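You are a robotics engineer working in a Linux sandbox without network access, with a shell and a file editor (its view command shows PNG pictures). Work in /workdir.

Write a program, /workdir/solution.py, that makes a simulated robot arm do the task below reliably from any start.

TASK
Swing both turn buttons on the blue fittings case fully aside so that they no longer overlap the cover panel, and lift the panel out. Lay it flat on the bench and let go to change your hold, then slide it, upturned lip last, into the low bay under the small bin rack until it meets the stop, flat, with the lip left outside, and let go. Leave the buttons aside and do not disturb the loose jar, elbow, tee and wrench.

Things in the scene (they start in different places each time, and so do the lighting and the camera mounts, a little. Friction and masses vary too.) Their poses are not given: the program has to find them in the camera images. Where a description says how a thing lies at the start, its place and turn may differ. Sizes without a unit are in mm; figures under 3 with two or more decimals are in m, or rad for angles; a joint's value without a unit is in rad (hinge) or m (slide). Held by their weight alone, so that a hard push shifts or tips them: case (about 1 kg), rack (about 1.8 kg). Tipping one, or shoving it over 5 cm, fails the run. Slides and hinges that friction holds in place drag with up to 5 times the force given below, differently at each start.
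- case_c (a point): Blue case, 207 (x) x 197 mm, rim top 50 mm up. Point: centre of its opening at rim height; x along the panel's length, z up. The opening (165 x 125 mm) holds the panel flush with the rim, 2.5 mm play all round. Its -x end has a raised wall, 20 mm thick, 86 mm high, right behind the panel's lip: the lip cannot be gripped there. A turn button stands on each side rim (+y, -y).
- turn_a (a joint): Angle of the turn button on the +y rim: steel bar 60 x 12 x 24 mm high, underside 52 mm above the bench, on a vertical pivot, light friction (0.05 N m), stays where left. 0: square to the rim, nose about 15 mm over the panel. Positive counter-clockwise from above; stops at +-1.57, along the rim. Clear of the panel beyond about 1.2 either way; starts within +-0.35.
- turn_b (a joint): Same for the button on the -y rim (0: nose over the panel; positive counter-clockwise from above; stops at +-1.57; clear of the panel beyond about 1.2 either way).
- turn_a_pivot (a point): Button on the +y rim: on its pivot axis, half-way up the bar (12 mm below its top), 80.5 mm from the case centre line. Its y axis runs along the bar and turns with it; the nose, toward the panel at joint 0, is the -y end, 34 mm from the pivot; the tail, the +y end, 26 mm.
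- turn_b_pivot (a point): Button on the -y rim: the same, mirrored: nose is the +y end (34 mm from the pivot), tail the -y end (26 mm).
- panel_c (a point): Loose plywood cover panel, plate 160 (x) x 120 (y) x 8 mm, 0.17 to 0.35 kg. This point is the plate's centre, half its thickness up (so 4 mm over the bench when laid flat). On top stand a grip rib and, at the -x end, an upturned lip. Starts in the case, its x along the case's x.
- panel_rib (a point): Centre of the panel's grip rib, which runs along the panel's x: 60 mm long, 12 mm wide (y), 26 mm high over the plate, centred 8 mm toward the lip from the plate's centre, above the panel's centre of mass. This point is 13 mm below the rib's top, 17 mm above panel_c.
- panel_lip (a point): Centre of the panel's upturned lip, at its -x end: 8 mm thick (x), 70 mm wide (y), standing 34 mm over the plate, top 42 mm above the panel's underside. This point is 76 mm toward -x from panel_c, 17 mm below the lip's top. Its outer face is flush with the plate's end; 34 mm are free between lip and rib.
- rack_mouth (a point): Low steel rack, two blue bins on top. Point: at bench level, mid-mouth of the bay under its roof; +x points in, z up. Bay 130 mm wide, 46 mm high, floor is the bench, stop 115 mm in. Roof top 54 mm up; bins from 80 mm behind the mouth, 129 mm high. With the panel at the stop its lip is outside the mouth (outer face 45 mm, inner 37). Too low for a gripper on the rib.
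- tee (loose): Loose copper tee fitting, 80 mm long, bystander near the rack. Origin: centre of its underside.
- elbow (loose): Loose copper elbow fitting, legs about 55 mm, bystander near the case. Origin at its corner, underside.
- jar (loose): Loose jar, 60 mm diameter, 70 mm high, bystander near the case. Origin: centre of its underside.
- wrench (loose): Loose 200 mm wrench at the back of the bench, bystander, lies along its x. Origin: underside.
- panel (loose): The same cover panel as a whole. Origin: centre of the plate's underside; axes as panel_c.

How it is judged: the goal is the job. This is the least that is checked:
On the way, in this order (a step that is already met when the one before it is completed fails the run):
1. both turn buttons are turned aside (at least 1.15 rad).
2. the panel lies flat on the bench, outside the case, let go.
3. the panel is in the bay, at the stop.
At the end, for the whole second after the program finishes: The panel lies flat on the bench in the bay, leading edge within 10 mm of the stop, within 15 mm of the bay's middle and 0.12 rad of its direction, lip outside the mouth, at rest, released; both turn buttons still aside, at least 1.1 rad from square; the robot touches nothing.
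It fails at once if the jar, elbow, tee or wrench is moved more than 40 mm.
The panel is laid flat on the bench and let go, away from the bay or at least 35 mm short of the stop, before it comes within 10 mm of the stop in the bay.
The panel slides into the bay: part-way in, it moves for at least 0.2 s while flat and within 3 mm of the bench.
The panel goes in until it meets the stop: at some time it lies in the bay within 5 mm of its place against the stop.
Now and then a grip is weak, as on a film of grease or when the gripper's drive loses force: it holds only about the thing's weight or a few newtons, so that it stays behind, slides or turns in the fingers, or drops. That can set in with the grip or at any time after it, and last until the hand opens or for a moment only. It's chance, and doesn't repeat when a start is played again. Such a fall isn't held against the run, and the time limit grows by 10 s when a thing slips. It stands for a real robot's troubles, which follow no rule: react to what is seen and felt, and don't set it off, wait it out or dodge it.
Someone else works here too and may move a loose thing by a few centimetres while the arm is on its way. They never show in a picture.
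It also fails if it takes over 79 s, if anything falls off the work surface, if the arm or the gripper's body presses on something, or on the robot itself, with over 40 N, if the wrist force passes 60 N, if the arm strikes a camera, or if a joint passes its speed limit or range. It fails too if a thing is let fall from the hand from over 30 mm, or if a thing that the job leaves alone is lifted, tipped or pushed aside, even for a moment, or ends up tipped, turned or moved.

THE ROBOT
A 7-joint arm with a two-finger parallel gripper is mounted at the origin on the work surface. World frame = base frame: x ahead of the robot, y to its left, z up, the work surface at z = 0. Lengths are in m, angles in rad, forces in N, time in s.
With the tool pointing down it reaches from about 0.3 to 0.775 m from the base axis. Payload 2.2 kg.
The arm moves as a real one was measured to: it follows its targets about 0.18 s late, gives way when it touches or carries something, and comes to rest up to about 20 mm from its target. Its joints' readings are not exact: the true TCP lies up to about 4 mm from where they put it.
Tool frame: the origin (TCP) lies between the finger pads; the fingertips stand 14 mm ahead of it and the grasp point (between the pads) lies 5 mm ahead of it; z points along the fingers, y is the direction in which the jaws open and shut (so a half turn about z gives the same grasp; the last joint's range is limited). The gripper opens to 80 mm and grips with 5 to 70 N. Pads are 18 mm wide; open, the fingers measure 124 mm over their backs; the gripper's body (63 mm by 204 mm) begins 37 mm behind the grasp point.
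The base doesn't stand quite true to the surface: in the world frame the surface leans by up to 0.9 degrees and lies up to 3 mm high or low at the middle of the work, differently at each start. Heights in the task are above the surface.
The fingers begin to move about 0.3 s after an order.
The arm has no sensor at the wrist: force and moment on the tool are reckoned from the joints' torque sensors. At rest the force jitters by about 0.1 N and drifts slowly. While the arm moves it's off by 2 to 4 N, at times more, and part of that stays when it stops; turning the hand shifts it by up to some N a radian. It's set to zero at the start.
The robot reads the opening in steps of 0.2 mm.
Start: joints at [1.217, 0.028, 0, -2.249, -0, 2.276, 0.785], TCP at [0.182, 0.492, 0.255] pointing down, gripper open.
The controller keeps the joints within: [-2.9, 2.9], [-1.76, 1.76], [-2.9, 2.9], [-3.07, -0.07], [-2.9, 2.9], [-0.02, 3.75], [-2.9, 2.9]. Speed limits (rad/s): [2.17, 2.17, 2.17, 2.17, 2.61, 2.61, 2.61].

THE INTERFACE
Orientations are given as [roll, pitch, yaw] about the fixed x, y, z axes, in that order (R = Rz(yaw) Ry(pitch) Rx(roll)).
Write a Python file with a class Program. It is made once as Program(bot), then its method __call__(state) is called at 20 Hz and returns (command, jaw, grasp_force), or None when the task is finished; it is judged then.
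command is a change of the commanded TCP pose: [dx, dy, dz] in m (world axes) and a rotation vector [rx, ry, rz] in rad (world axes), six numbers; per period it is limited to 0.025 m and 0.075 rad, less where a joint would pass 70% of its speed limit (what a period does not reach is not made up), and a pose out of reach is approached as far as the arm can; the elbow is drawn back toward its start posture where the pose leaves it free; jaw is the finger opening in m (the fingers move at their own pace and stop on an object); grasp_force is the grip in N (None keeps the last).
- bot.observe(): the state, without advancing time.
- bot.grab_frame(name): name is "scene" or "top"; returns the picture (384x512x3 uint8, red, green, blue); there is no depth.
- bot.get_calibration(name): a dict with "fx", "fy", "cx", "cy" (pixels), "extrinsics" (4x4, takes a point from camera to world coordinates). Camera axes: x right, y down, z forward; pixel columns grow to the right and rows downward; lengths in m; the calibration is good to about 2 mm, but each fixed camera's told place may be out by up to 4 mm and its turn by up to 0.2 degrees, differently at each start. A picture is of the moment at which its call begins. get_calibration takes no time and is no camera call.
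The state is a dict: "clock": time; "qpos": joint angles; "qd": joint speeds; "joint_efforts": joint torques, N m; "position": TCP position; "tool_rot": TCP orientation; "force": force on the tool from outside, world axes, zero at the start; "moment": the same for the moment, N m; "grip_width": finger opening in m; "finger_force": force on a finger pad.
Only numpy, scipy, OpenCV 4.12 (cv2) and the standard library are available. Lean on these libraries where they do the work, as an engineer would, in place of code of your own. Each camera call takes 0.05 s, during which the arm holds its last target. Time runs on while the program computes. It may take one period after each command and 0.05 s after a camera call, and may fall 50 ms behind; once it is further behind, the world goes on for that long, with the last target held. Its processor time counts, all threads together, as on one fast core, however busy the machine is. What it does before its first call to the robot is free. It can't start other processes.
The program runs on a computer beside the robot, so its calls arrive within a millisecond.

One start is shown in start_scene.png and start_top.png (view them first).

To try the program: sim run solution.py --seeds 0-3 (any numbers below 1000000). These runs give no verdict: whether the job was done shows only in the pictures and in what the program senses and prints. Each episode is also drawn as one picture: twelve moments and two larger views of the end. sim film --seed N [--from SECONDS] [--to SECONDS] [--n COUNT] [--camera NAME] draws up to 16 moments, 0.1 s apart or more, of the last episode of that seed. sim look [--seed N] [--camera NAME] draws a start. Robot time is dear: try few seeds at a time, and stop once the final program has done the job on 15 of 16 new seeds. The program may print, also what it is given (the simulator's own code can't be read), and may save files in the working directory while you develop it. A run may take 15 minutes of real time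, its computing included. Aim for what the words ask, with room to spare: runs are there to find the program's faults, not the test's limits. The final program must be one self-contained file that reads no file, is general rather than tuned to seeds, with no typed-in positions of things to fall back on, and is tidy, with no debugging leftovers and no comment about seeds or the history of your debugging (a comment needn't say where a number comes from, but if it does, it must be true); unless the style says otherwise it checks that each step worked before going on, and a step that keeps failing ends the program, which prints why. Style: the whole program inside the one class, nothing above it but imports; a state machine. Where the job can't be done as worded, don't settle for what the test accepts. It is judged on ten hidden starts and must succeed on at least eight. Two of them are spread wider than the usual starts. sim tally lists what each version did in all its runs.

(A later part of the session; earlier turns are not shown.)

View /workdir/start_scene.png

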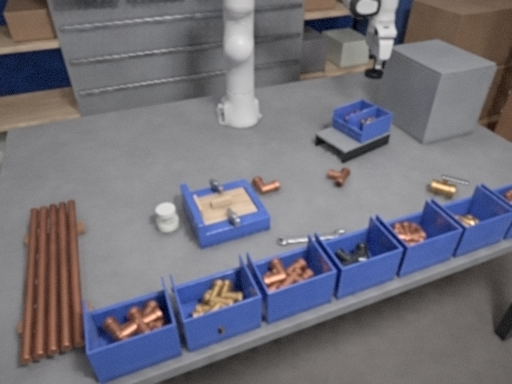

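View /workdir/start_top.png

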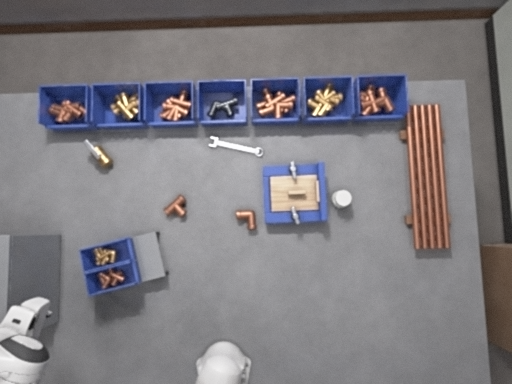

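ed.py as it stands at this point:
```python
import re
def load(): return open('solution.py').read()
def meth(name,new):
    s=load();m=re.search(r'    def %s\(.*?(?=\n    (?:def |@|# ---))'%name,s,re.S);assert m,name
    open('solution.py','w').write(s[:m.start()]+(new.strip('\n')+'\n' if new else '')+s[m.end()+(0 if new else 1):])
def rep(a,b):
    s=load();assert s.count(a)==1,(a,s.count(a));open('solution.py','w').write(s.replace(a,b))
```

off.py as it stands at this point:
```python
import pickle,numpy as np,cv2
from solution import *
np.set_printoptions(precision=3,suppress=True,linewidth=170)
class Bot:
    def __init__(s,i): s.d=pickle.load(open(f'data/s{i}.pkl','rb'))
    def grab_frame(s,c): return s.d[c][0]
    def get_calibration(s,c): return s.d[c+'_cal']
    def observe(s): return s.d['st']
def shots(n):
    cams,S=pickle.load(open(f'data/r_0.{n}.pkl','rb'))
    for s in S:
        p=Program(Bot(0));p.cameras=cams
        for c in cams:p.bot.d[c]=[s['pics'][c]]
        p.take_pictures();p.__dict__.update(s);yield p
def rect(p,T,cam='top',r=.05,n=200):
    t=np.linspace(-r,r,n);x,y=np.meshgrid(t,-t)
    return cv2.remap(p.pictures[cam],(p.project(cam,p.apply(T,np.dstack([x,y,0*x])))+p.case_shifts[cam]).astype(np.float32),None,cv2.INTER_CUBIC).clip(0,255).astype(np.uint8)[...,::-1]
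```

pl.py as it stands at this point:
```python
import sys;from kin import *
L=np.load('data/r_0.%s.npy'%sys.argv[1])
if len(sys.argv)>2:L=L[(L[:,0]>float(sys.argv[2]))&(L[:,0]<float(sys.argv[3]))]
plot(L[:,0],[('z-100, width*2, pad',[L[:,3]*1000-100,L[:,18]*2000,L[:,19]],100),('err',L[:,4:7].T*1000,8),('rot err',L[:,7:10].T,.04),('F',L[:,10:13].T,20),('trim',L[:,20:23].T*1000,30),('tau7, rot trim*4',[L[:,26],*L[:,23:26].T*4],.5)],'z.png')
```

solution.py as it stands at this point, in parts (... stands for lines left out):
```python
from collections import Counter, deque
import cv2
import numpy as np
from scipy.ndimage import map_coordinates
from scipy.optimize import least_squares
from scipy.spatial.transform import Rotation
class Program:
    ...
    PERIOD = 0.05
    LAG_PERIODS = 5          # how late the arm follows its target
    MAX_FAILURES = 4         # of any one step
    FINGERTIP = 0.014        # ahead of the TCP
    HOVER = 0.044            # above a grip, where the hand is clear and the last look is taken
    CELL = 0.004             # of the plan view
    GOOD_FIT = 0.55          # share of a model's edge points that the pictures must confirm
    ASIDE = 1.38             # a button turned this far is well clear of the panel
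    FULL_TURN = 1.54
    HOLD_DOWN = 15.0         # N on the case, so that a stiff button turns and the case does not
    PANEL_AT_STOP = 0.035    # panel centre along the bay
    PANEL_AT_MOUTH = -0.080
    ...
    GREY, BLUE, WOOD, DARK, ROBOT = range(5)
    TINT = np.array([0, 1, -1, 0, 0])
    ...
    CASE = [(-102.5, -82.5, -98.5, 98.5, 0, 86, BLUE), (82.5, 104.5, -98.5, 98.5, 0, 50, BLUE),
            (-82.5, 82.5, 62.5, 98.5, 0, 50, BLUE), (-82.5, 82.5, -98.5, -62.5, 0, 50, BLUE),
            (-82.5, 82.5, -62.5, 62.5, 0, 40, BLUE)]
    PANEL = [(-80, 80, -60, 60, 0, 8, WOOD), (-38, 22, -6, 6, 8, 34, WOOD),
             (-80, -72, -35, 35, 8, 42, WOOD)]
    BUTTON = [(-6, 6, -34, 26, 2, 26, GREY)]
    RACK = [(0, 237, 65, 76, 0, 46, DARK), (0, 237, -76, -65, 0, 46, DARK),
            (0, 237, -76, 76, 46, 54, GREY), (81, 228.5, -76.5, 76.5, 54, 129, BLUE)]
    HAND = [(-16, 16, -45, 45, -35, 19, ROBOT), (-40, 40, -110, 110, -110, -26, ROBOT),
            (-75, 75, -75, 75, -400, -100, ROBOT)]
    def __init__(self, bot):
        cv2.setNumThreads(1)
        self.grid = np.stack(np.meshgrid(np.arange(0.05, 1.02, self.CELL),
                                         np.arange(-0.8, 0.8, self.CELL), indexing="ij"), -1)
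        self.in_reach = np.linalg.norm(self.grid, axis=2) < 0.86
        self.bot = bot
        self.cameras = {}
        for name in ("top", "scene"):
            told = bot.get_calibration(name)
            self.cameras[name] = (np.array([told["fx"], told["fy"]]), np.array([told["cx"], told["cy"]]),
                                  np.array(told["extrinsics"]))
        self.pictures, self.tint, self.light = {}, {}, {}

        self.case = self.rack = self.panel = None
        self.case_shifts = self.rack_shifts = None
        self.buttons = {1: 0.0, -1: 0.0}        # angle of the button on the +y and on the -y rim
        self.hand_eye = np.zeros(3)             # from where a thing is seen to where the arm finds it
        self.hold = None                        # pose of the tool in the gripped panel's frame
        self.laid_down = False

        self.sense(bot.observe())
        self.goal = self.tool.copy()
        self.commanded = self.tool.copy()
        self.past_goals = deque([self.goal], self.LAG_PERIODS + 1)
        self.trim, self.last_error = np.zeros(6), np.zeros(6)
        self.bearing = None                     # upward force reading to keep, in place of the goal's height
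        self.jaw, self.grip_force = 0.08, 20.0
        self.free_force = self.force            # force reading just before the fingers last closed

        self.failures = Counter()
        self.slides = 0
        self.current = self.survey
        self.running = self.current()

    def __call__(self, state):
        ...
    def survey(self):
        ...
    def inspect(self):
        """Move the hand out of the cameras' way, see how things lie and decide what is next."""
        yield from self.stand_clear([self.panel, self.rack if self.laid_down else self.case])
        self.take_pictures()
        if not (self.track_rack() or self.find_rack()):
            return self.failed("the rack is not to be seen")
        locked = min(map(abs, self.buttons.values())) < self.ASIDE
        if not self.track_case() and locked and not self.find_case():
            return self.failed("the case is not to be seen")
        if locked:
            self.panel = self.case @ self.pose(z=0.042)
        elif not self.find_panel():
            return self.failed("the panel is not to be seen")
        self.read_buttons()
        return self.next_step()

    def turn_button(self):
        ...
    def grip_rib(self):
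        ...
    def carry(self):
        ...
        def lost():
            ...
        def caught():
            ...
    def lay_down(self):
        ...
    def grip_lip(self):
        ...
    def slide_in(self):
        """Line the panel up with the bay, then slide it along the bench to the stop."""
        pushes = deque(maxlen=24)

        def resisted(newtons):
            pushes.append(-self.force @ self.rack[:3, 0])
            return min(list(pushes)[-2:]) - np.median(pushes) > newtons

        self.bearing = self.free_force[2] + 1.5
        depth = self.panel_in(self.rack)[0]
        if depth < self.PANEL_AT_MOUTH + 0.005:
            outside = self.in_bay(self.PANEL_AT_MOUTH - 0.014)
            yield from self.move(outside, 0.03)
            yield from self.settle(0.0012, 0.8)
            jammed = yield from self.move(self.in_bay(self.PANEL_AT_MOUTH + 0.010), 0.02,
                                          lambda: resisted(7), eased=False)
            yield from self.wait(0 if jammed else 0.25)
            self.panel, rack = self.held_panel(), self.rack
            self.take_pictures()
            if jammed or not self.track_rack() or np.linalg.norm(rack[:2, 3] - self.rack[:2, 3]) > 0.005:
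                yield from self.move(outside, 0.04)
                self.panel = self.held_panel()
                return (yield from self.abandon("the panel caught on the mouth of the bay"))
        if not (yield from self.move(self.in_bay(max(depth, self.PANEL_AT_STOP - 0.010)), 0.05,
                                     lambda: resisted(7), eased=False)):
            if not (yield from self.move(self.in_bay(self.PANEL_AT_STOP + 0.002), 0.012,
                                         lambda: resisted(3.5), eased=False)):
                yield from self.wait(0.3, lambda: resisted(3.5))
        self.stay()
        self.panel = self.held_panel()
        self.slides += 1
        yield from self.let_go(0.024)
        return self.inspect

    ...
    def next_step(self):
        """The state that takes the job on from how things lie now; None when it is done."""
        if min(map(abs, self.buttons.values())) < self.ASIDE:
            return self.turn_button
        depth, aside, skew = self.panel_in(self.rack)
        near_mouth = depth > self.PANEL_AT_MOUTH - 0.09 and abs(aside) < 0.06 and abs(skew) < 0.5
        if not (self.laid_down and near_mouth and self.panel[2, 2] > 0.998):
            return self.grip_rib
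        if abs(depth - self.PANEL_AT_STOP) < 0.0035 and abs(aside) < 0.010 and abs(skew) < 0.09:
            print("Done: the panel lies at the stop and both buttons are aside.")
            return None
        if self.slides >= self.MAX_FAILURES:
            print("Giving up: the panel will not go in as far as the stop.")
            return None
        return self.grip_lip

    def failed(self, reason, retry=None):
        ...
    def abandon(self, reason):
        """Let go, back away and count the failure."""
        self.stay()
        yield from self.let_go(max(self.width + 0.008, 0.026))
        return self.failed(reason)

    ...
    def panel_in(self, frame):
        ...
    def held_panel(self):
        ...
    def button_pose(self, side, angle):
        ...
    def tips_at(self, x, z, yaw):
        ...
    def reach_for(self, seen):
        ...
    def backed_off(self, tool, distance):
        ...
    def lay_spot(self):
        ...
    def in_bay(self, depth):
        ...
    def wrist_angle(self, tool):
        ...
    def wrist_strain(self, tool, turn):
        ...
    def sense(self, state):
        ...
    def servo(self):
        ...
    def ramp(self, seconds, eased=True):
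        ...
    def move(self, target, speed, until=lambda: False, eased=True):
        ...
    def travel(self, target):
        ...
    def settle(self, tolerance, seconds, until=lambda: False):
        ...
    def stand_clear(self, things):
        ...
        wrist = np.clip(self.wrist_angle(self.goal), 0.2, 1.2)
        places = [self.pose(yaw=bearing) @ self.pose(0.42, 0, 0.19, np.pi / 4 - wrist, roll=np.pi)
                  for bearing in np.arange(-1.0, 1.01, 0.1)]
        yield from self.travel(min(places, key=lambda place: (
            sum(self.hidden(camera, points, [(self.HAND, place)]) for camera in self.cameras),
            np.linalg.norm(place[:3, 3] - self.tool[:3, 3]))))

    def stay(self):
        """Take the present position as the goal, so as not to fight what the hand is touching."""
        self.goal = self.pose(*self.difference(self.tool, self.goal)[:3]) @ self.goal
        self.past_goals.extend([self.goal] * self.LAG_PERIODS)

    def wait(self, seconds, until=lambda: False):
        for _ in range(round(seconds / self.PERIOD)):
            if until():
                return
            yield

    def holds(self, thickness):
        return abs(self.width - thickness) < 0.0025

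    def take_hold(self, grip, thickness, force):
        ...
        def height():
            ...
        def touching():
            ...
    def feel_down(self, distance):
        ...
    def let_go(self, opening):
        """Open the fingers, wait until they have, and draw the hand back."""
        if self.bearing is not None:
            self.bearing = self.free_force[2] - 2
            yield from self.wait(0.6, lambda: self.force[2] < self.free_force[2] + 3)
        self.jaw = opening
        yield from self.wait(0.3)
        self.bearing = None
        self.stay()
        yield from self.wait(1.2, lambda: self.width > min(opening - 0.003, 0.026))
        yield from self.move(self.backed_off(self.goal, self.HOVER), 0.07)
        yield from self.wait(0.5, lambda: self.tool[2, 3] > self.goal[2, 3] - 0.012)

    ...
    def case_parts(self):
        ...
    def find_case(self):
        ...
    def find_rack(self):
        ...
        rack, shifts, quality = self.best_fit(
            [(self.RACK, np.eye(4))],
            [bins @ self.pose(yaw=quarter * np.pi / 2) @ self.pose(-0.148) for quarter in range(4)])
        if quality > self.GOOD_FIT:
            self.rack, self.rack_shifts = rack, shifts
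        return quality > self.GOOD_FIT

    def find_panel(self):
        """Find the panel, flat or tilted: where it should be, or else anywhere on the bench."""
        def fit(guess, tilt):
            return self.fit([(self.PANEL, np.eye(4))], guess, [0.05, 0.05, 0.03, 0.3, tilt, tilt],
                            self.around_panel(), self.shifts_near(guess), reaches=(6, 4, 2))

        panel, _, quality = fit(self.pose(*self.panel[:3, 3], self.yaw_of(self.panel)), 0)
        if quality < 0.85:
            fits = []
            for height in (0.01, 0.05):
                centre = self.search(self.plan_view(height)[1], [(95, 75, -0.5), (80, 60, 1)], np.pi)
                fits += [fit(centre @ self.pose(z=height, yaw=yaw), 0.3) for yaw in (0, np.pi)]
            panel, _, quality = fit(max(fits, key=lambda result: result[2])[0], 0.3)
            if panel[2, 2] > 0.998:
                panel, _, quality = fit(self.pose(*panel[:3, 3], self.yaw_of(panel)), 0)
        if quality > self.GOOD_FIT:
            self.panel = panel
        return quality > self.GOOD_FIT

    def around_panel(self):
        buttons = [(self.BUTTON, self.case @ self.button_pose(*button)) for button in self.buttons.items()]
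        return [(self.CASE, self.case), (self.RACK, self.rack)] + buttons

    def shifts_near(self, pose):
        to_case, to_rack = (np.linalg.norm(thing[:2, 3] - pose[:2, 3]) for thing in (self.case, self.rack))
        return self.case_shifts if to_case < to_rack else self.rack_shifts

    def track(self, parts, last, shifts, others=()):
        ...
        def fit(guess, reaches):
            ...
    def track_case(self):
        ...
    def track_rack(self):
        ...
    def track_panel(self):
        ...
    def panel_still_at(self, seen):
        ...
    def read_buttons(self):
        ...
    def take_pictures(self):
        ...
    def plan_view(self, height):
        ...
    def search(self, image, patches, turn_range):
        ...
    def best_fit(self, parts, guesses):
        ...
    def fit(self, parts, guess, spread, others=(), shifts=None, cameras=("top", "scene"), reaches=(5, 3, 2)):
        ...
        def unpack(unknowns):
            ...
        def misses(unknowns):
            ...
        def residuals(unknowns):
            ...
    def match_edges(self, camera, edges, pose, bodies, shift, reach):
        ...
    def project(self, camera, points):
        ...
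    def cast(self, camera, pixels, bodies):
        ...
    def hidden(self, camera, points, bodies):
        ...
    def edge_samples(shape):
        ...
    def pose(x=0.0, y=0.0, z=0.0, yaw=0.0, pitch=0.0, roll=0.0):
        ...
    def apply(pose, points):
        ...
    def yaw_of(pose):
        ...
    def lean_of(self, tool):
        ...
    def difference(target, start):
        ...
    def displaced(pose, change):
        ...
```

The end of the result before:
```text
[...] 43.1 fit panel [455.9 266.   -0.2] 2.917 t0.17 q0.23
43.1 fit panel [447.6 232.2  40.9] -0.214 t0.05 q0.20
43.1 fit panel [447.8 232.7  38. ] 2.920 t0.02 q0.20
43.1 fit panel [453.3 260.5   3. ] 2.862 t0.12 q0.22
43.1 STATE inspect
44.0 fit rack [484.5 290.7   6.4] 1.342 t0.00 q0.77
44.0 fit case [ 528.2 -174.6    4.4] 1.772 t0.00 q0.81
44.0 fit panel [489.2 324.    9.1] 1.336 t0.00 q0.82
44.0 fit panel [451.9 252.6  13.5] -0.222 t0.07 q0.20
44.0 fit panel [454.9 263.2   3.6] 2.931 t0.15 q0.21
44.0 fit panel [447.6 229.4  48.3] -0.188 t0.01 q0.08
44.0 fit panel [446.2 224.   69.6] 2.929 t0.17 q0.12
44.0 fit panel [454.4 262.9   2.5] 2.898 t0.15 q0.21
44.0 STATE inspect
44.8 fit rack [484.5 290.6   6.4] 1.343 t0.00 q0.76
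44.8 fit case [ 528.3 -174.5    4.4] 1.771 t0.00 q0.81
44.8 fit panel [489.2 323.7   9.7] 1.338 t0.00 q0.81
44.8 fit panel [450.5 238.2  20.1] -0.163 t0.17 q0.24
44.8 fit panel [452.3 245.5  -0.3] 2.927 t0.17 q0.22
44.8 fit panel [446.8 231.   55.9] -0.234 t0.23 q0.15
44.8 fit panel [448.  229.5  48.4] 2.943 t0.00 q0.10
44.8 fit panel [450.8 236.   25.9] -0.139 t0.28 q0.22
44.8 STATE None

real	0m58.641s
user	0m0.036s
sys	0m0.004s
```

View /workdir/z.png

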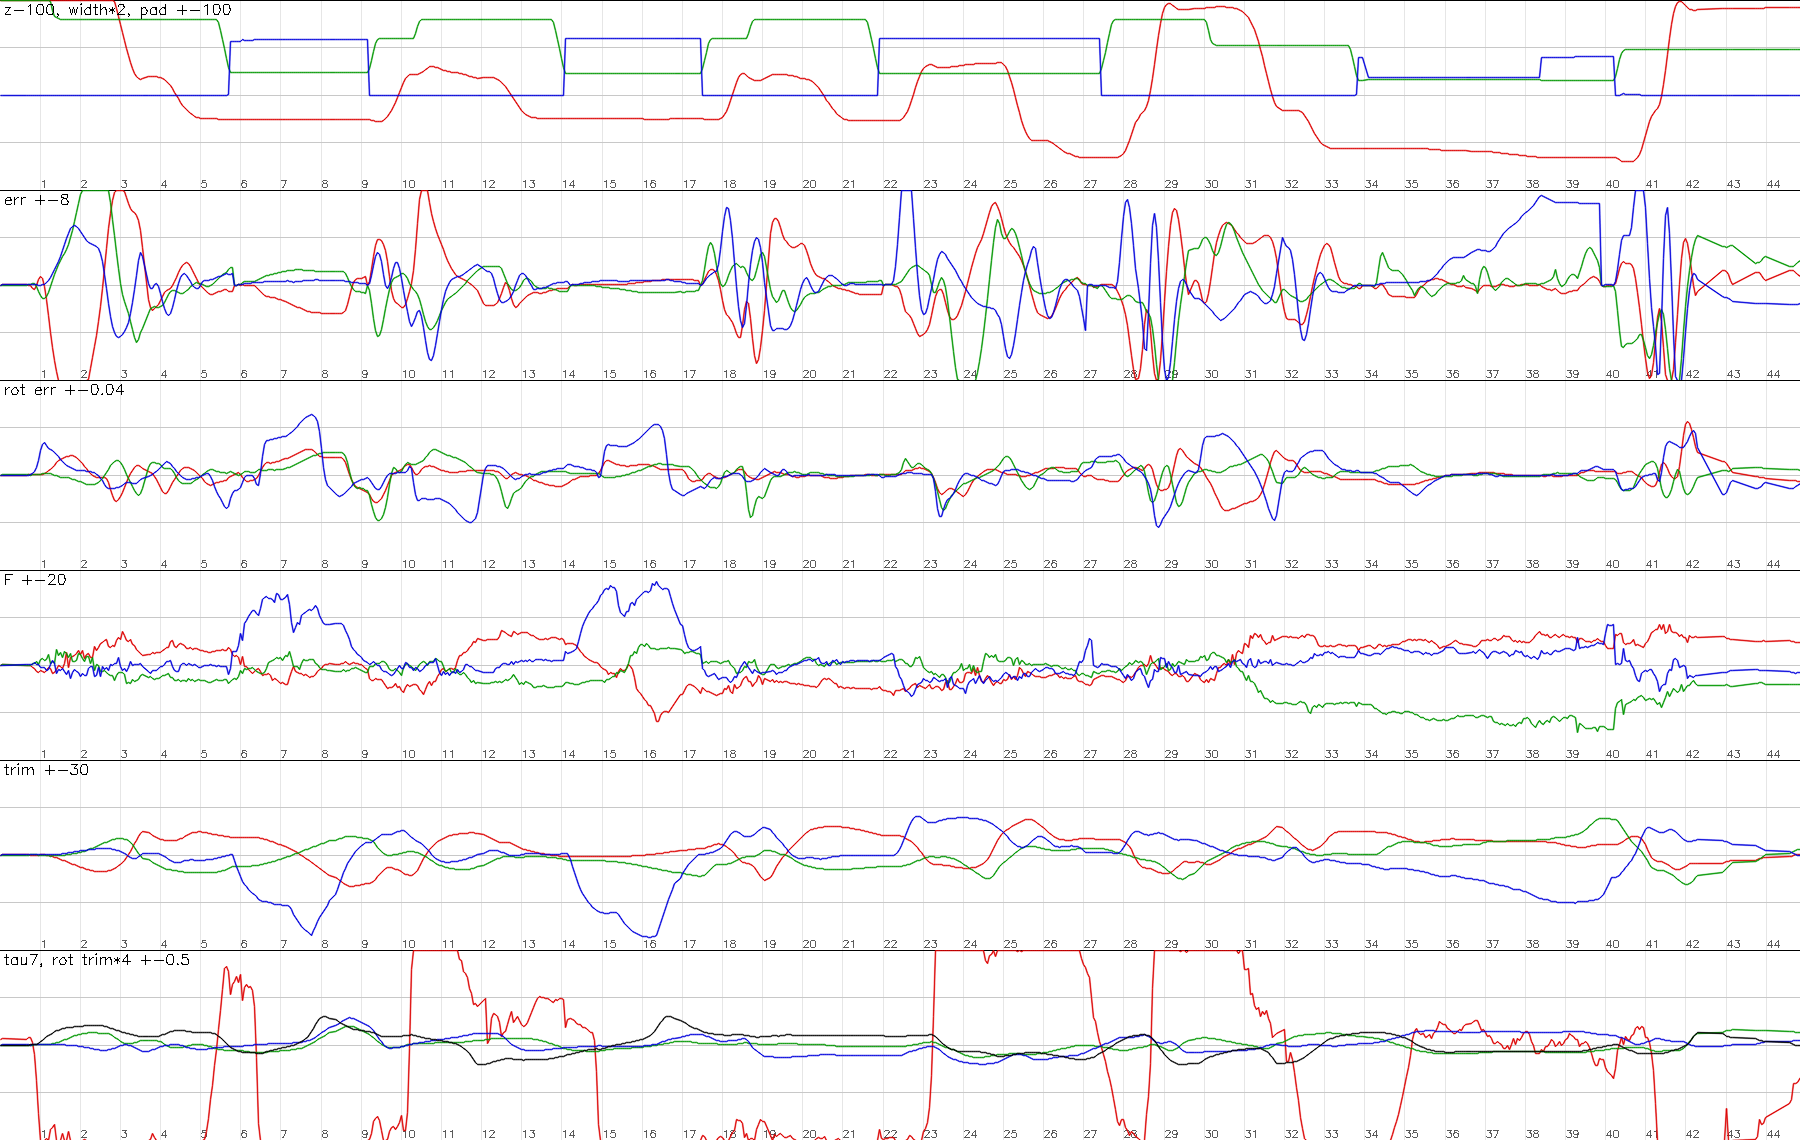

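```bash
cd /workdir; cat > e2.py <<'E'
from ed import *
meth('find_panel','''
    def find_panel(self):
        """Find the panel, flat or tilted: where it should be, or else anywhere on the bench."""
        def fit(guess, tilt):
            return self.fit([(self.PANEL, np.eye(4))], guess, [0.05, 0.05, 0.05, 0.5, tilt, tilt],
                            self.around_panel(), self.shifts_near(guess), reaches=(6, 4, 2))

        def level_fit(guess):
            return fit(self.pose(*guess[:3, 3], self.yaw_of(guess)), 0)

        best = level_fit(self.panel)
        if best[2] < 0.8:
            fits = [best]
            for height in (0.0, 0.03, 0.06):
                centre = self.search(self.plan_view(height + 0.008)[1], [(95, 75, -0.5), (80, 60, 1)], np.pi)
                fits += [fit(centre @ self.pose(z=height, yaw=yaw), 0.5) for yaw in (0, np.pi)]
            rough = max(fits, key=lambda result: result[2])[0]
            level, tilted = level_fit(rough), fit(rough, 0.5)
            best = tilted if tilted[0][2, 2] < self.LEVEL and tilted[2] > level[2] + 0.05 else level
        if best[2] > self.GOOD_FIT:
            self.panel = best[0]
        return best[2] > self.GOOD_FIT
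''')
rep('self.panel[2, 2] > 0.998','self.panel[2, 2] > self.LEVEL')
rep('''    ASIDE = ''','''    LEVEL = 0.998            # cosine of the largest tilt that counts as lying flat
    ASIDE = ''')
meth('stay','''
    def stay(self):
        """Take the present position as the goal, so as not to fight what the hand is touching."""
        shift = self.tool[:3, 3] - self.goal[:3, 3]
        self.goal = self.pose(*shift) @ self.goal
        self.past_goals.extend([self.goal] * self.LAG_PERIODS)
        if self.bearing is not None:
            self.trim[2] -= shift[2]
''')
rep('''        self.bearing = None
        self.stay()
''','''        self.stay()
        self.bearing = None
''')
E
python3 e2.py; cat > t5.py <<'E'
from off import *
for i in range(16):
    p=Program(Bot(i));p.take_pictures();assert p.find_case() and p.find_rack()
    b,w,c=p.plan_view(.012);m=cv2.erode(b+w+c,np.ones((2,2)))>0
    P=p.apply(np.linalg.inv(p.lay_spot()),np.c_[p.grid[m],np.zeros(m.sum())])[:,:2]
    d=np.linalg.norm(np.maximum(abs(P)-[.08,.06],0),axis=1);print(i,round(d.min()*1000),P[d.argmin()])
E
python3 t5.py; cat solution.py dbgtail.py > dev.py; time sim run dev.py --seeds 2-7 | cut -c1-230; sim tally
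```

View /workdir/pics/film_20_1.png

```text
0 69 [ 0.055 -0.129]
1 45 [ 0.016 -0.105]
2 46 [ 0.021 -0.106]
3 33 [-0.113  0.05 ]
4 43 [ 0.028 -0.103]
5 40 [ 0.013 -0.1  ]
6 42 [-0.004 -0.102]
7 46 [ 0.021 -0.106]
8 58 [ 0.017 -0.118]
9 47 [ 0.066 -0.107]
10 51 [ 0.027 -0.111]
11 61 [ 0.024 -0.121]
12 59 [ 0.009 -0.119]
13 56 [ 0.012 -0.116]
14 43 [ 0.036 -0.103]
15 55 [ 0.03  -0.115]
seed 2: ran (45.83 s, 0.53 s of it while the program computed)
  peaks (forces smoothed over 0.04 s; joint_speed as a share of its limit): {'wrist_N': 20.97, 'joint_speed': 0.47}
  printed:
    data/r_0.42905
    0.1 -> turn_button btn -0.32 -0.32 he [0. 0. 0.] rel [-478.9 -177.4  -35.9] case [ 588.7 -234.5    0.9] 1.364 t0.00 rack [495.1 267.5   3.7] 1.400 t0.00
    10.5 -> turn_button btn 1.53 -0.32 he [-2.2  1.1  0. ] rel [-479.8 -180.3  -22.5] case [ 591.3 -235.9    0.9] 1.378 t0.00 rack [495.1 267.5   3.7] 1.400 t0.00
    20.0 -> grip_rib btn 1.53 1.53 he [-2.7 -5.7  0. ] rel [-478.3 -179.8   -5.3] case [ 591.2 -234.4    0.9] 1.395 t0.00 rack [495.1 267.5   3.7] 1.400 t0.00
    31.7 -> grip_lip btn 1.57 1.53 he [-2.7 -5.7  0.9] rel [-101.4   -2.3   -0.2] case [ 591.9 -233.4    0.9] 1.409 t0.00 rack [495.1 267.5   3.7] 1.400 t0.00
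    Done: the panel lies at the stop and both buttons are aside.
    44.4 -> None btn 1.57 1.57 he [-2.7 -5.7  0.9] rel [35.1  1.8 18.6] case [ 591.9 -233.4    0.9] 1.409 t0.00 rack [495.1 267.5   3.7] 1.400 t0.00
seed 3: ran (44.19 s, 0.44 s of it while the program computed)
  peaks (forces smoothed over 0.04 s; joint_speed as a share of its limit): {'wrist_N': 18.44, 'joint_speed': 0.47}
  printed:
    data/r_0.42539
    0.1 -> turn_button btn -0.36 0.04 he [0. 0. 0.] rel [-418.7  -30.5  -61.2] case [ 545.4 -224.2   -1.2] 1.526 t0.00 rack [508.  194.   -1.4] 1.587 t0.00
    10.8 -> turn_button btn 1.54 0.04 he [0.8 1.9 0. ] rel [-419.2  -31.3  -59.2] case [ 546.2 -224.6   -1.2] 1.528 t0.00 rack [508.  194.   -1.4] 1.587 t0.00
    19.8 -> grip_rib btn 1.54 1.52 he [1.1 0.2 0. ] rel [-418.4  -29.4  -40.7] case [ 544.3 -223.9   -1.2] 1.546 t0.00 rack [508.  194.   -1.4] 1.587 t0.00
    30.3 -> grip_lip btn 1.53 1.57 he [1.1 0.2 3. ] rel [-102.1   -3.8   20.3] case [ 548.8 -224.3   -1.2] 1.552 t0.00 rack [508.  194.   -1.4] 1.587 t0.00
    Done: the panel lies at the stop and both buttons are aside.
    42.8 -> None btn 1.53 1.57 he [1.1 0.2 3. ] rel [35.5  1.6 54. ] case [ 548.8 -224.3   -1.2] 1.552 t0.00 rack [508.  194.   -1.4] 1.587 t0.00
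seed 4: ran (44.46 s, 0.46 s of it while the program computed)
  peaks (forces smoothed over 0.04 s; joint_speed as a share of its limit): {'wrist_N': 19.82, 'joint_speed': 0.48}
  printed:
    data/r_0.43589
    0.1 -> turn_button btn -0.12 -0.16 he [0. 0. 0.] rel [-492.1  -82.9 -188.5] case [ 550.7 -212.2    3.1] 1.366 t0.00 rack [475.9 281.2   1.4] 1.554 t0.00
    10.5 -> turn_button btn 1.55 -0.16 he [ 4.5 -4.9  0. ] rel [-486.8  -81.3 -192. ] case [ 549.2 -206.9    3.1] 1.362 t0.00 rack [475.9 281.2   1.4] 1.554 t0.00
    19.7 -> grip_rib btn 1.55 1.55 he [ 6.  -1.5  0. ] rel [-485.2  -77.4 -197.2] case [ 545.3 -205.2    3.1] 1.357 t0.00 rack [475.9 281.2   1.4] 1.554 t0.00
    30.6 -> grip_lip btn 1.57 1.53 he [ 6.  -1.5  1. ] rel [-100.     0.3    5.6] case [ 546.8 -206.8    3.1] 1.357 t0.00 rack [475.9 281.2   1.4] 1.554 t0.00
    Done: the panel lies at the stop and both buttons are aside.
    43.1 -> None btn 1.57 1.53 he [ 6.  -1.5  1. ] rel [35.9  2.5  5.2] case [ 546.9 -206.9    3.1] 1.357 t0.00 rack [475.7 281.4   1.4] 1.552 t0.00
seed 5: ran (44.97 s, 1.12 s of it while the program computed)
  peaks (forces smoothed over 0.04 s; joint_speed as a share of its limit): {'wrist_N': 16.22, 'joint_speed': 0.47}
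  printed:
    data/r_0.43232
    0.1 -> turn_button btn 0.32 -0.28 he [0. 0. 0.] rel [-530.1  -57.4 -256.7] case [ 527.  -305.8   -1.5] 1.185 t0.00 rack [538.  227.2   2.9] 1.442 t0.00
    10.3 -> turn_button btn 1.53 -0.28 he [ 1.7 -1.4  0. ] rel [-530.8  -59.4 -241.5] case [ 528.8 -306.8   -1.5] 1.201 t0.00 rack [538.  227.2   2.9] 1.442 t0.00
    19.6 -> grip_rib btn 1.53 1.54 he [ 2.3 -3.7  0. ] rel [-526.3  -55.2 -232.8] case [ 525.2 -301.8   -1.5] 1.209 t0.00 rack [538.  227.2   2.9] 1.442 t0.00
    30.5 -> grip_lip btn 1.53 1.53 he [ 2.3 -3.7  0.8] rel [-101.8    0.7   10.8] case [ 523.3 -301.3   -1.5] 1.220 t0.00 rack [538.  227.2   2.9] 1.442 t0.00
    Done: the panel lies at the stop and both buttons are aside.
    43.0 -> None btn 1.53 1.53 he [ 2.3 -3.7  0.8] rel [36.3  0.7 10.7] case [ 523.4 -301.4   -1.5] 1.219 t0.00 rack [538.  227.2   2.9] 1.442 t0.00
seed 6: ran (44.58 s, 1.13 s of it while the program computed)
  peaks (forces smoothed over 0.04 s; joint_speed as a share of its limit): {'wrist_N': 15.4, 'joint_speed': 0.43}
  printed:
    data/r_0.47467
    0.1 -> turn_button btn -0.28 -0.04 he [0. 0. 0.] rel [-552.6   56.4  134.3] case [ 511.1 -257.2    1.4] 1.878 t0.00 rack [471.4 296.8   1.2] 1.744 t0.00
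    10.1 -> turn_button btn -1.55 -0.04 he [1.5 1.2 0. ] rel [-553.2   55.5  139.8] case [ 512.  -257.7    1.4] 1.884 t0.00 rack [471.4 296.8   1.2] 1.744 t0.00
    19.0 -> grip_rib btn -1.55 1.55 he [ 2.1 -0.1  0. ] rel [-554.8   59.5  142.5] case [ 508.4 -260.     1.4] 1.886 t0.00 rack [471.4 296.8   1.2] 1.744 t0.00
    30.1 -> grip_lip btn -1.53 1.57 he [ 2.1 -0.1  1.2] rel [-100.3    2.5   13.7] case [ 508.4 -260.6    1.4] 1.897 t0.00 rack [471.4 296.8   1.2] 1.744 t0.00
    Done: the panel lies at the stop and both buttons are aside.
    42.5 -> None btn -1.53 1.57 he [ 2.1 -0.1  1.2] rel [36.2  3.4  5.5] case [ 508.5 -260.5    1.4] 1.898 t0.00 rack [472.9 298.9   1.2] 1.757 t0.00
seed 7: ran (52.27 s, 0.42 s of it while the program computed)
  peaks (forces smoothed over 0.04 s; joint_speed as a share of its limit): {'wrist_N': 17.25, 'joint_speed': 0.51}
  printed:
    data/r_0.41075
    0.1 -> turn_button btn 0.04 0.00 he [0. 0. 0.] rel [-645.3  238.6 -149.9] case [ 455.2 -374.    -1. ] 1.599 t0.00 rack [575.7 303.3   1.9] 1.749 t0.00
    10.8 -> turn_button btn -1.54 0.00 he [ 1.6 -1.2  0. ] rel [-645.1  238.3 -159.5] case [ 455.5 -373.8   -1. ] 1.589 t0.00 rack [575.7 303.3   1.9] 1.749 t0.00
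    turn_button: the case is not where it was; trying again.
    14.2 -> turn_button btn -1.57 0.08 he [ 1.6 -1.2  0. ] rel [-646.6  239.9 -144.5] case [ 454.1 -375.6   -1. ] 1.604 t0.00 rack [575.7 303.3   1.9] 1.749 t0.00
    22.9 -> grip_rib btn -1.57 1.51 he [ 3.1 -1.9  0. ] rel [-646.6  241.3 -144.7] case [ 452.8 -375.8   -1. ] 1.604 t0.00 rack [575.7 303.3   1.9] 1.749 t0.00
    37.9 -> grip_lip btn -1.49 1.57 he [ 3.1 -1.9  3. ] rel [-98.3  -1.3  16.2] case [ 456.9 -376.    -1. ] 1.619 t0.00 rack [575.7 303.3   1.9] 1.749 t0.00
    Done: the panel lies at the stop and both buttons are aside.
    50.9 -> None btn -1.53 1.57 he [ 3.1 -1.9  3. ] rel [36.6  2.6 20.5] case [ 456.7 -376.    -1. ] 1.617 t0.00 rack [575.7 303.3   1.9] 1.749 t0.00
seed 2 drawn, picture: /workdir/pics/film_26_2.png
seed 3 drawn, picture: /workdir/pics/film_26_3.png
seed 4 drawn, picture: /workdir/pics/film_26_4.png
seed 5 drawn, picture: /workdir/pics/film_26_5.png
seed 6 drawn, picture: /workdir/pics/film_26_6.png
seed 7 drawn, picture: /workdir/pics/film_26_7.png
6 run
version 1, grab.py: 16 runs, on seeds 0-15; peak wrist force 0 N, highest fall 0 mm, largest shift of a thing to be left alone 0 mm
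version 2, probe.py: 1 runs, on seeds 0; peak wrist force 9 N, highest fall 0 mm, largest shift of a thing to be left alone 0 mm
version 3, dev.py: 1 runs, on seeds 0; peak wrist force 7 N, highest fall 0 mm, largest shift of a thing to be left alone 72 mm
version 4, dev.py: 2 runs, on seeds 0-1; peak wrist force 18 N, highest fall 0 mm, largest shift of a thing to be left alone 0 mm
version 5, dev.py: 6 runs, on seeds 2-7; peak wrist force 21 N, highest fall 0 mm, largest shift of a thing to be left alone 0 mm
The program as it stands hasn't run.

real	1m45.010s
user	0m0.041s
sys	0m0.002s
```

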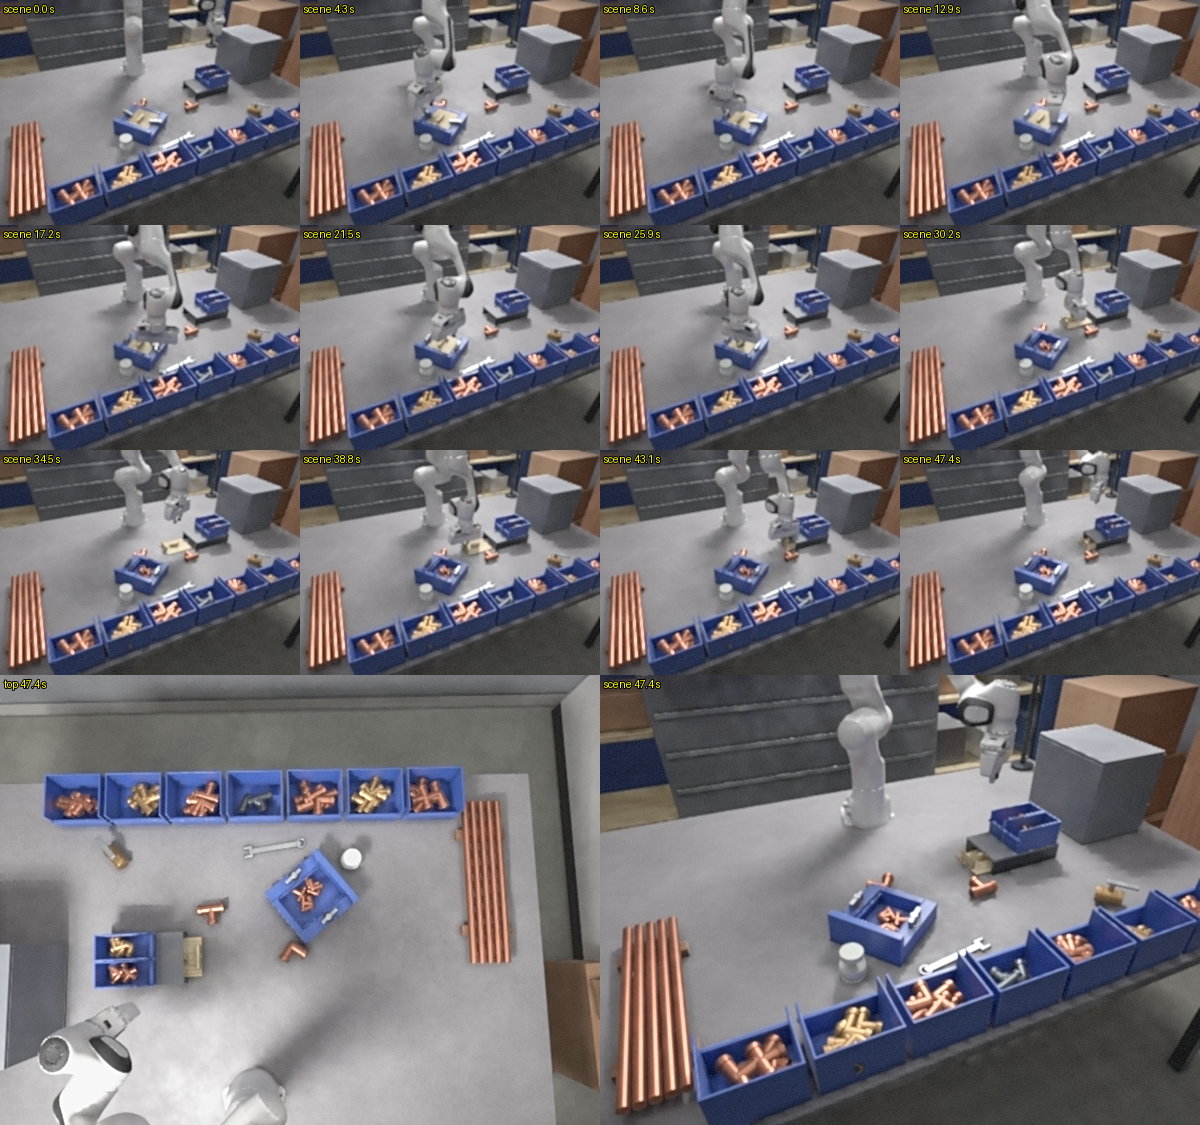

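```bash
cd /workdir; cat data/r_0.41075.txt; for n in 44017 42905 42539 43589 43232 47467; do echo $n; head -9 data/r_0.$n.txt | grep -o 'q.*' | tr '\n' ' '; echo; tail -n +10 data/r_0.$n.txt | grep -E 'q0\.[0-6]'; tail -2 data/r_0.$n.txt|head -1; done
cat > t6.py <<'E'
from off import *
import glob
for f in glob.glob('data/r_*.npy'):
    L=np.load(f);m=(L[:,18]<.0135)&(L[:,19]<35);m=m&np.roll(m,2)&np.roll(m,-2)
    print(f,L[m,0][[0,-1]] if m.any() else '',np.median(L[m,19]) if m.any() else '')
for i in range(16):
    p=Program(Bot(i));p.take_pictures();assert p.find_case()
    b,w,c=p.plan_view(.012);m=cv2.erode(c,np.ones((3,3)))>0
    P=p.apply(np.linalg.inv(p.case),np.c_[p.grid[m],np.zeros(m.sum())])[:,:2]
    d=np.linalg.norm(np.maximum(abs(P)-[.1045,.0985],0),axis=1);print(i,round(d.min()*1000),end='; ')
E
python3 t6.py; python3 pl.py 41075
```

View /workdir/z.png

```text
0.0 STATE survey
0.1 fit case [ 454.7 -373.8   -1.3] 1.598 t0.00 q0.74
0.1 fit case [ 454.5 -373.4    0.6] -1.545 t0.00 q0.56
0.1 fit case [ 455.2 -374.    -1. ] 1.599 t0.00 q0.78
0.1 fit rack [394.8 428.3   2. ] 0.176 t0.00 q0.51
0.1 fit rack [575.7 303.3   1.9] 1.749 t0.00 q0.91
0.1 fit rack [700.  481.6   2.4] -2.971 t0.00 q0.49
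0.1 fit rack [520.4 608.2   1.7] -1.397 t0.00 q0.69
0.1 fit rack [575.7 303.3   1.9] 1.749 t0.00 q0.93
0.1 STATE turn_button
4.0 fit case [ 455. -374.   -1.] 1.595 t0.00 q0.77
9.1 fit case [ 455.5 -373.8   -1. ] 1.589 t0.00 q0.75
10.8 STATE turn_button
12.7 fit case [ 453.3 -372.9   -1. ] 1.578 t0.00 q0.50
12.7 fit case [ 453.2 -373.2   -1. ] 1.580 t0.00 q0.53
12.7 STATE inspect
14.2 fit rack [575.5 303.3   1.9] 1.747 t0.00 q0.95
14.2 fit case [ 454.1 -375.6   -1. ] 1.604 t0.00 q0.78
14.2 STATE turn_button
15.8 fit case [ 452.9 -372.7   -1. ] 1.570 t0.00 q0.64
15.8 fit case [ 452.9 -372.9   -1. ] 1.571 t0.00 q0.65
21.1 fit case [ 452.8 -375.8   -1. ] 1.604 t0.00 q0.71
22.9 STATE grip_rib
26.4 fit panel [ 457.1 -373.2   41. ] 1.618 t0.00 q0.89
26.4 fit rack [575.4 303.4   1.9] 1.747 t0.00 q0.96
28.7 STATE carry
32.5 STATE lay_down
36.0 STATE inspect
37.9 fit rack [575.7 303.3   1.9] 1.749 t0.00 q0.94
37.9 fit case [ 456.9 -376.    -1. ] 1.619 t0.00 q0.75
37.9 fit panel [594.3 206.8   1.3] 1.765 t0.00 q0.97
37.9 STATE grip_lip
39.9 fit panel [593.2 207.6   1.3] 1.777 t0.00 q0.99
42.4 fit panel [591.  209.7   1.3] 1.794 t0.00 q0.96
42.4 STATE slide_in
44.9 fit rack [576.3 304.1   1.9] 1.755 t0.00 q0.95
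49.5 STATE inspect
50.9 fit rack [575.8 303.1   1.9] 1.749 t0.00 q0.88
50.9 fit case [ 456.7 -376.    -1. ] 1.617 t0.00 q0.73
50.9 fit panel [566.7 338.9   2.2] 1.769 t0.00 q0.87
50.9 STATE None
44017
q0.74 q0.59 q0.79 q0.52 q0.92 q0.46 q0.68 q0.93 
3.7 fit case [ 580.7 -186.4   -1.8] 2.266 t0.00 q0.66
3.7 fit case [ 580.7 -186.4   -1.8] 2.266 t0.00 q0.65
46.0 fit panel [400.  243.2   1. ] 1.592 t0.00 q0.89
42905
q0.72 q0.60 q0.76 q0.84 q0.35 q0.73 q0.44 q0.87 
44.4 fit panel [499.2 302.4   3.6] 1.419 t0.00 q0.89
42539
q0.70 q0.49 q0.72 q0.87 q0.41 q0.65 q0.47 q0.89 
3.6 fit case [ 545.5 -223.6   -1.2] 1.519 t0.00 q0.60
3.6 fit case [ 545.5 -223.5   -1.2] 1.517 t0.00 q0.59
9.1 fit case [ 546.2 -224.6   -1.2] 1.529 t0.00 q0.62
9.1 fit case [ 546.2 -224.6   -1.2] 1.528 t0.00 q0.62
12.7 fit case [ 544.1 -224.    -1.2] 1.529 t0.00 q0.58
12.7 fit case [ 544.4 -223.2   -1.2] 1.518 t0.00 q0.59
17.9 fit case [ 544.2 -223.9   -1.2] 1.549 t0.00 q0.68
17.9 fit case [ 544.3 -223.9   -1.2] 1.546 t0.00 q0.69
30.3 fit case [ 548.8 -224.3   -1.2] 1.552 t0.00 q0.69
30.3 fit case [ 548.8 -224.3   -1.2] 1.552 t0.00 q0.68
42.8 fit case [ 547.4 -224.4   -1.2] 1.543 t0.00 q0.53
42.8 fit case [ 547.3 -224.4   -1.2] 1.546 t0.00 q0.53
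42.8 fit panel [505.9 229.4   0.5] 1.641 t0.00 q0.86
43589
q0.86 q0.68 q0.87 q0.94 q0.41 q0.70 q0.43 q0.95 
43.1 fit panel [473.9 317.3   3.4] 1.557 t0.00 q0.89
43232
q0.84 q0.66 q0.86 q0.88 q0.41 q0.67 q0.42 q0.90 
43.0 fit panel [554.1 183.7  -7.7] 3.125 t0.55 q0.21
43.0 fit panel [556.4 186.5   2.9] 0.167 t0.24 q0.14
43.0 fit panel [552.3 172.5  23.7] 3.055 t0.21 q0.20
43.0 fit panel [551.3 166.1  44.3] -0.095 t0.26 q0.27
43.0 fit panel [551.6 163.   62.4] 3.088 t0.45 q0.24
43.0 fit panel [552.4 164.   56.6] -0.068 t0.39 q0.27
43.0 fit panel [543.5 263.2   5.8] 1.433 t0.06 q0.81
47467
q0.80 q0.57 q0.82 q0.44 q0.90 q0.43 q0.69 q0.94 
42.5 fit panel [463.3 240.4   8.5] 0.269 t0.07 q0.22
42.5 fit panel [457.  257.1 -16.7] 3.123 t0.28 q0.18
42.5 fit panel [462.2 241.4   7.5] 0.240 t0.07 q0.22
42.5 fit panel [456.5 240.    5.1] -2.860 t0.11 q0.20
42.5 fit panel [459.7 221.4  63. ] 0.225 t0.14 q0.19
42.5 fit panel [460.2 220.8  60.9] -2.911 t0.18 q0.14
42.5 fit panel [463.1 335.5   9.5] 1.756 t0.13 q0.73
data/r_0.42539.npy [34.992 38.592] 15.572832226753235
data/r_0.42905.npy  
data/r_0.41075.npy  
data/r_0.43589.npy  
data/r_0.44017.npy  
data/r_0.43841.npy [34.2  38.25] 18.26353669166565
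data/r_0.47467.npy  
data/r_0.43232.npy  
0 23; 1 26; 2 36; 3 24; 4 20; 5 34; 6 14; 7 15; 8 11; 9 30; 10 30; 11 17; 12 29; 13 15; 14 20; 15 21;
```

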